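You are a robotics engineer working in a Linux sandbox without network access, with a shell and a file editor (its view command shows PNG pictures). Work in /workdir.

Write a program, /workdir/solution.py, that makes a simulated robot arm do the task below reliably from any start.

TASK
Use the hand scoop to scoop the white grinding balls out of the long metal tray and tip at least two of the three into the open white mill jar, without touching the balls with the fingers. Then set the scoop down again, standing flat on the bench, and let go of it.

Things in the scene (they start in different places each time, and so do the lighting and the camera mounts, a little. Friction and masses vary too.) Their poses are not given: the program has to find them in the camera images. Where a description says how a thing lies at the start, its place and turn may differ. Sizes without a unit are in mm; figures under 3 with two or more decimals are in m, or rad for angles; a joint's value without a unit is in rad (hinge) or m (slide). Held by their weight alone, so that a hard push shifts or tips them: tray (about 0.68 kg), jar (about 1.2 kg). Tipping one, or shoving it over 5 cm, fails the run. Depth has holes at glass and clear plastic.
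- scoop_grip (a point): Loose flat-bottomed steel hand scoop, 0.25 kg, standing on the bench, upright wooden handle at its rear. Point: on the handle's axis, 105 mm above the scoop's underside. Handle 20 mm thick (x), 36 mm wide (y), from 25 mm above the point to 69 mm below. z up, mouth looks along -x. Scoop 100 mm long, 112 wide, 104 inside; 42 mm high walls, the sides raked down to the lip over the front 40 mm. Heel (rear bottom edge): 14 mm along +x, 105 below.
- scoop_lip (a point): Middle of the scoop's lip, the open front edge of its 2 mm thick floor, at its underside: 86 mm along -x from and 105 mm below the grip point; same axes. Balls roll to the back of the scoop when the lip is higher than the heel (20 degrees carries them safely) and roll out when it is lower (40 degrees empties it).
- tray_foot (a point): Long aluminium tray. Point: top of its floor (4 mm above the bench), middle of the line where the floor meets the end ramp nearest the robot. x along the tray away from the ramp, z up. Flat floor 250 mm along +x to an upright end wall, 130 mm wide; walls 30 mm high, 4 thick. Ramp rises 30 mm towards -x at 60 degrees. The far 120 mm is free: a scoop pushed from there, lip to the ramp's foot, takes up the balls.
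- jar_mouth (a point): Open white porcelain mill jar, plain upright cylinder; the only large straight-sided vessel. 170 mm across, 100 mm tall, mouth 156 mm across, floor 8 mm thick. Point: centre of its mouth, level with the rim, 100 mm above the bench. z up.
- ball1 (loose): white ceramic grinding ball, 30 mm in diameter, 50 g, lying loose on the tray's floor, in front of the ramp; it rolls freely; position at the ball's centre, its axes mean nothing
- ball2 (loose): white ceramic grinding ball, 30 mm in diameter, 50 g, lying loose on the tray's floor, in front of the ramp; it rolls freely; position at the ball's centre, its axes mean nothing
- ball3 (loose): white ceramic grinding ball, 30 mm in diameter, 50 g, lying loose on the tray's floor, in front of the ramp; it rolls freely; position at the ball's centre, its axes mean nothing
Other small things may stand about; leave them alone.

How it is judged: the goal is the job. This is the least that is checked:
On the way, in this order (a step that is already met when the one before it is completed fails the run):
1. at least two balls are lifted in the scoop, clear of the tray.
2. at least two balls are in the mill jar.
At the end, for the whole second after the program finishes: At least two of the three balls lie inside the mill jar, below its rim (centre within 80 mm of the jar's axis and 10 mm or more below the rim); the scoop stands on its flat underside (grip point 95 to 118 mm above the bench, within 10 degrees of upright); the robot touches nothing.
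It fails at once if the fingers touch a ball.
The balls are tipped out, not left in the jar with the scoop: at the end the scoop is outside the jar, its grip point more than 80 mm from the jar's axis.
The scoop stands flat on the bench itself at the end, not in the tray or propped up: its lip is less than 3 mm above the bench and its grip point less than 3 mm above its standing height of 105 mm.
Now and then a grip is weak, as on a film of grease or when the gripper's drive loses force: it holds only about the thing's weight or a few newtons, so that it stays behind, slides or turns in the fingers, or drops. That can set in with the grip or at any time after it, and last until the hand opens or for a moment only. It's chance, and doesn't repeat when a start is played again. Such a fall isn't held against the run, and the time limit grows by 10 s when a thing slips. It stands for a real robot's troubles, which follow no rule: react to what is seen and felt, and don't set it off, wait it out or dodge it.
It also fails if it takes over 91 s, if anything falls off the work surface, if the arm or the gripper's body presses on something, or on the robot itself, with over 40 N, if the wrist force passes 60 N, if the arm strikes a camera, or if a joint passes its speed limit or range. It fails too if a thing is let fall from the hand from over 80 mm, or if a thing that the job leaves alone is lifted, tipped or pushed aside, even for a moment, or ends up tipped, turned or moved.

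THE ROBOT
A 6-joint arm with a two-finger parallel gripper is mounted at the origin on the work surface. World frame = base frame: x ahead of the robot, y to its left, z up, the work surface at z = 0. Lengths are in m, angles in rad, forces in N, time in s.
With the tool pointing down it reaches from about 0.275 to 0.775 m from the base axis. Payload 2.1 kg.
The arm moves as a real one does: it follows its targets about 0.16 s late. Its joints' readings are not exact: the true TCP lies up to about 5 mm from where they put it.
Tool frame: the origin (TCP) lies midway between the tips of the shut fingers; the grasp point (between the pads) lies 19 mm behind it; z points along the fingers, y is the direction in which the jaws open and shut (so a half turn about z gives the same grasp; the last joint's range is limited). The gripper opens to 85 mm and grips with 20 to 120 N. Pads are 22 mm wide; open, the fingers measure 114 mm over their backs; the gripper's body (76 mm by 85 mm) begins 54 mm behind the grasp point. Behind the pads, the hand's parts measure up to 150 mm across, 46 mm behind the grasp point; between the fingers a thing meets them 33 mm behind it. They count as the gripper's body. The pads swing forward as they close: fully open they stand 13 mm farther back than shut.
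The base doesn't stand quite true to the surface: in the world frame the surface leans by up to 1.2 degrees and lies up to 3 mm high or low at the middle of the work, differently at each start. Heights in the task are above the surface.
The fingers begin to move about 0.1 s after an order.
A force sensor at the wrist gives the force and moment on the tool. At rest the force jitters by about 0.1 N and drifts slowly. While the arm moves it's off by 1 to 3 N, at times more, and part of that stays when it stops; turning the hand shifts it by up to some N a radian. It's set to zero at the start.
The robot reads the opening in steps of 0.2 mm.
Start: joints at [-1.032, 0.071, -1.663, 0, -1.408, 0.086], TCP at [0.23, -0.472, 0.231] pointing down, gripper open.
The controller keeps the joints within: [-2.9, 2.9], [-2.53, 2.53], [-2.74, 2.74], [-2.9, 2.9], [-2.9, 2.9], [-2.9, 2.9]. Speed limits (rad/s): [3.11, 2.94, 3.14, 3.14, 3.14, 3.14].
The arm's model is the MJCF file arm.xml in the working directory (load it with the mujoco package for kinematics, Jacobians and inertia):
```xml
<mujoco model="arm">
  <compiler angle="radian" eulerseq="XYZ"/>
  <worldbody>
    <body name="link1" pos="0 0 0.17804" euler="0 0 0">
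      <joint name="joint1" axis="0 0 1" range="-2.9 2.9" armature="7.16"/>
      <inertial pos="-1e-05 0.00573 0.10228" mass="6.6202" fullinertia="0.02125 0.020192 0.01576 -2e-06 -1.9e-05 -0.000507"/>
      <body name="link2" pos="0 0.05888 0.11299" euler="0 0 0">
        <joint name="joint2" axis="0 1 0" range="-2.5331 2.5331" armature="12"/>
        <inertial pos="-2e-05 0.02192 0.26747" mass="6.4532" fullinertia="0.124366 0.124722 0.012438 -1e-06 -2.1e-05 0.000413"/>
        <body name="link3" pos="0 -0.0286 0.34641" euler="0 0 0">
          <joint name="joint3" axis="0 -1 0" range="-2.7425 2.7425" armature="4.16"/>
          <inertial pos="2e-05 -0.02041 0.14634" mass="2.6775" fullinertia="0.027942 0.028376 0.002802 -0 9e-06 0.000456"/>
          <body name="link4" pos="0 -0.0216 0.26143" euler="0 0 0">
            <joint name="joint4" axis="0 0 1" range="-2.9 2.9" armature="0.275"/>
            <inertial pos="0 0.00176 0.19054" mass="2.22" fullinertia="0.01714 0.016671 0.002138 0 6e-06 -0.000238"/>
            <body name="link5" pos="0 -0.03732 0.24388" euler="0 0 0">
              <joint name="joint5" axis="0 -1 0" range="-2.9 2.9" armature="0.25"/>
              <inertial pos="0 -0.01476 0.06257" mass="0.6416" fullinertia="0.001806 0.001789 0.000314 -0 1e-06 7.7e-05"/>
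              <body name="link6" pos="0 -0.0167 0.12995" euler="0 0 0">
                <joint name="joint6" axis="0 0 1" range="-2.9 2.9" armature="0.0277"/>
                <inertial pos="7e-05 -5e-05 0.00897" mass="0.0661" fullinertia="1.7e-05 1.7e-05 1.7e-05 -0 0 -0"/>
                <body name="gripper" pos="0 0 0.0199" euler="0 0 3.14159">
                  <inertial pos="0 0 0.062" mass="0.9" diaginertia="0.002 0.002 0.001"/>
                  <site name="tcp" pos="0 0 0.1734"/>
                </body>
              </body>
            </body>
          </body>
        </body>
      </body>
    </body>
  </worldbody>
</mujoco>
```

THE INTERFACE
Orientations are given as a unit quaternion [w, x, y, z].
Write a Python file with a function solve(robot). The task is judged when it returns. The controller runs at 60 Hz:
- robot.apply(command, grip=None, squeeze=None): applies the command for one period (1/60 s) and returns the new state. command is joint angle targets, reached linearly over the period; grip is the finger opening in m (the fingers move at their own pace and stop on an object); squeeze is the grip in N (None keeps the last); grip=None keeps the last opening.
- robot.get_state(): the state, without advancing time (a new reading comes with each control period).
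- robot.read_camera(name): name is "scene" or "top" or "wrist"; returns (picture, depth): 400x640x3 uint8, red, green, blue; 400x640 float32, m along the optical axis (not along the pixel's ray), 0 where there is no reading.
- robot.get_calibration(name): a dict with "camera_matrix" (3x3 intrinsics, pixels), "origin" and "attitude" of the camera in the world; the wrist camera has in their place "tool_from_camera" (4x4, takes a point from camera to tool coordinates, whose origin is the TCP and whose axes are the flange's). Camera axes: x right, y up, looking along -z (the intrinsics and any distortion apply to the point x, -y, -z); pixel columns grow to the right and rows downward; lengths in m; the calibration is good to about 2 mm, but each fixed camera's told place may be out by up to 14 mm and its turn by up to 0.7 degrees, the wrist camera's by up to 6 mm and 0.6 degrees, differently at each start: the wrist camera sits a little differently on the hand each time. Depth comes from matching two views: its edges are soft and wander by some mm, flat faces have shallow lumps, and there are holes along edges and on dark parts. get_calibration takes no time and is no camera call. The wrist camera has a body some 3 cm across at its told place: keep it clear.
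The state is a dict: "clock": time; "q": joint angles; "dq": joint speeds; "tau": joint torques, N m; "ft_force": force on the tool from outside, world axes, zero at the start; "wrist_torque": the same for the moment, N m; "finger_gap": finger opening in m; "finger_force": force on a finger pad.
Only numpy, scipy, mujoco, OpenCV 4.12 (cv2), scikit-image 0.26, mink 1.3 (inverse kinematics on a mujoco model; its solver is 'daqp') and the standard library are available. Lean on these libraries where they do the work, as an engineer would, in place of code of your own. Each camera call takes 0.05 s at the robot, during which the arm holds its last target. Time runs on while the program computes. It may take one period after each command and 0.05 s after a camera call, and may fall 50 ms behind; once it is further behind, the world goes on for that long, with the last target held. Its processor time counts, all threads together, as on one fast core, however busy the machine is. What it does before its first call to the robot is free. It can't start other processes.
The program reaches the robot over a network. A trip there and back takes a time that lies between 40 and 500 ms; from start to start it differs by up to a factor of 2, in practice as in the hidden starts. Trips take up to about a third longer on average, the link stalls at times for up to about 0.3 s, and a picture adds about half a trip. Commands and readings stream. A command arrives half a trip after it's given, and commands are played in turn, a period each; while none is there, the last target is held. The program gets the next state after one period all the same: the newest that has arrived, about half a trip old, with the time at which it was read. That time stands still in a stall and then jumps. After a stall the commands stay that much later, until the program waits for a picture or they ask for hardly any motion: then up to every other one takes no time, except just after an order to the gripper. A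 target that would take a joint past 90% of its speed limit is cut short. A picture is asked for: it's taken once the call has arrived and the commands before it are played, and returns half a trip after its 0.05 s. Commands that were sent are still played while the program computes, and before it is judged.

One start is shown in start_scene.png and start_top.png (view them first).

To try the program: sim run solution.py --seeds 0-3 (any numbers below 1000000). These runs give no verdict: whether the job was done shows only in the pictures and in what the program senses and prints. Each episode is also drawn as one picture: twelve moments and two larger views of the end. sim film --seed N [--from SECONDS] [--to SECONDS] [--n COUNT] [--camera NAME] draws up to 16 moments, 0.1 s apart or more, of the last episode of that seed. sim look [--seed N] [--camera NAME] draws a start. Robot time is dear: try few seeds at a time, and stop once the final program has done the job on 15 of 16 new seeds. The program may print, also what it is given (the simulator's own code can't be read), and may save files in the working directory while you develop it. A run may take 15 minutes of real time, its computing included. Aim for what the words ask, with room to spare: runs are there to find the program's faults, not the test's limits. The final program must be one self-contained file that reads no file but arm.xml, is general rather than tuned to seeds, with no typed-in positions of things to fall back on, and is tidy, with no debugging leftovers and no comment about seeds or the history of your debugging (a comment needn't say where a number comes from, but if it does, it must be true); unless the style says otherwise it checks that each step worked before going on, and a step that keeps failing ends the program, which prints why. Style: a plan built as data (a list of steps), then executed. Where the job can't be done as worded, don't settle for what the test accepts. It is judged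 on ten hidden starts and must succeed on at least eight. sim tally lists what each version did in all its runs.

```bash
cd /workdir; ls -la; sim --help; nproc
```

View /workdir/start_scene.png

View /workdir/start_top.png

```text
total 756
drwxr-xr-x  3 agent agent   4096 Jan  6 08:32 .
drwxr-xr-x 23 root  root    4096 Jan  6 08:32 ..
-rw-r--r--  1 agent agent   2074 Jan  1  1970 arm.xml
drwxr-xr-x  2 agent agent   4096 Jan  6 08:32 pics
-rw-r--r--  1 agent agent 408420 Jan  1  1970 start_scene.png
-rw-r--r--  1 agent agent 346838 Jan  1  1970 start_top.png
usage: sim [-h] {run,look,film,tally} ...

positional arguments:
  {run,look,film,tally}

options:
  -h, --help            show this help message and exit
4
```

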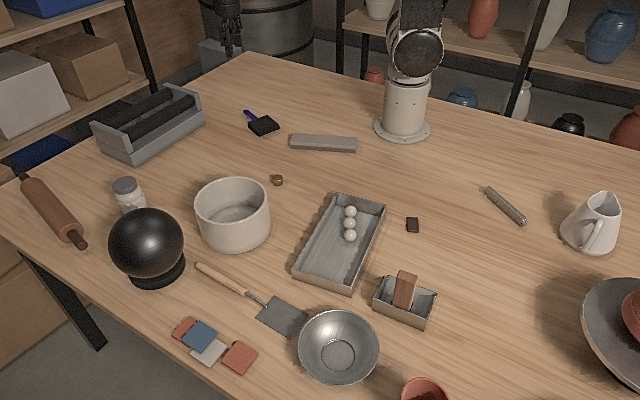

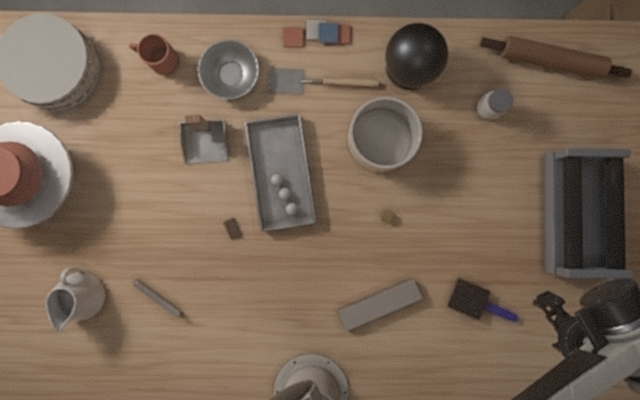

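```bash
cd /workdir; for c in run look film tally; do sim $c --help; done; ls pics; for s in 1 2 3 4 5 6; do sim look --seed $s --camera top; done; python -c "import matplotlib; print('mpl')"; python --version
```

```text
usage: sim run [-h] [--seeds SEEDS] [--film] program

positional arguments:
  program

options:
  -h, --help     show this help message and exit
  --seeds SEEDS
  --film
usage: sim look [-h] [--seed SEED] [--camera CAMERA]

options:
  -h, --help       show this help message and exit
  --seed SEED
  --camera CAMERA
usage: sim film [-h] [--seed SEED] [--from START] [--to STOP] [--n N]
                [--camera CAMERA]

options:
  -h, --help       show this help message and exit
  --seed SEED
  --from START
  --to STOP
  --n N
  --camera CAMERA
usage: sim tally [-h] [program]

positional arguments:
  program

options:
  -h, --help  show this help message and exit
picture: /workdir/pics/look_1.png
picture: /workdir/pics/look_2.png
picture: /workdir/pics/look_3.png
picture: /workdir/pics/look_4.png
picture: /workdir/pics/look_5.png
picture: /workdir/pics/look_6.png
Python 3.13.15
Traceback (most recent call last):
  File "<string>", line 1, in <module>
    import matplotlib; print('mpl')
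    ^^^^^^^^^^^^^^^^^
ModuleNotFoundError: No module named 'matplotlib'
```

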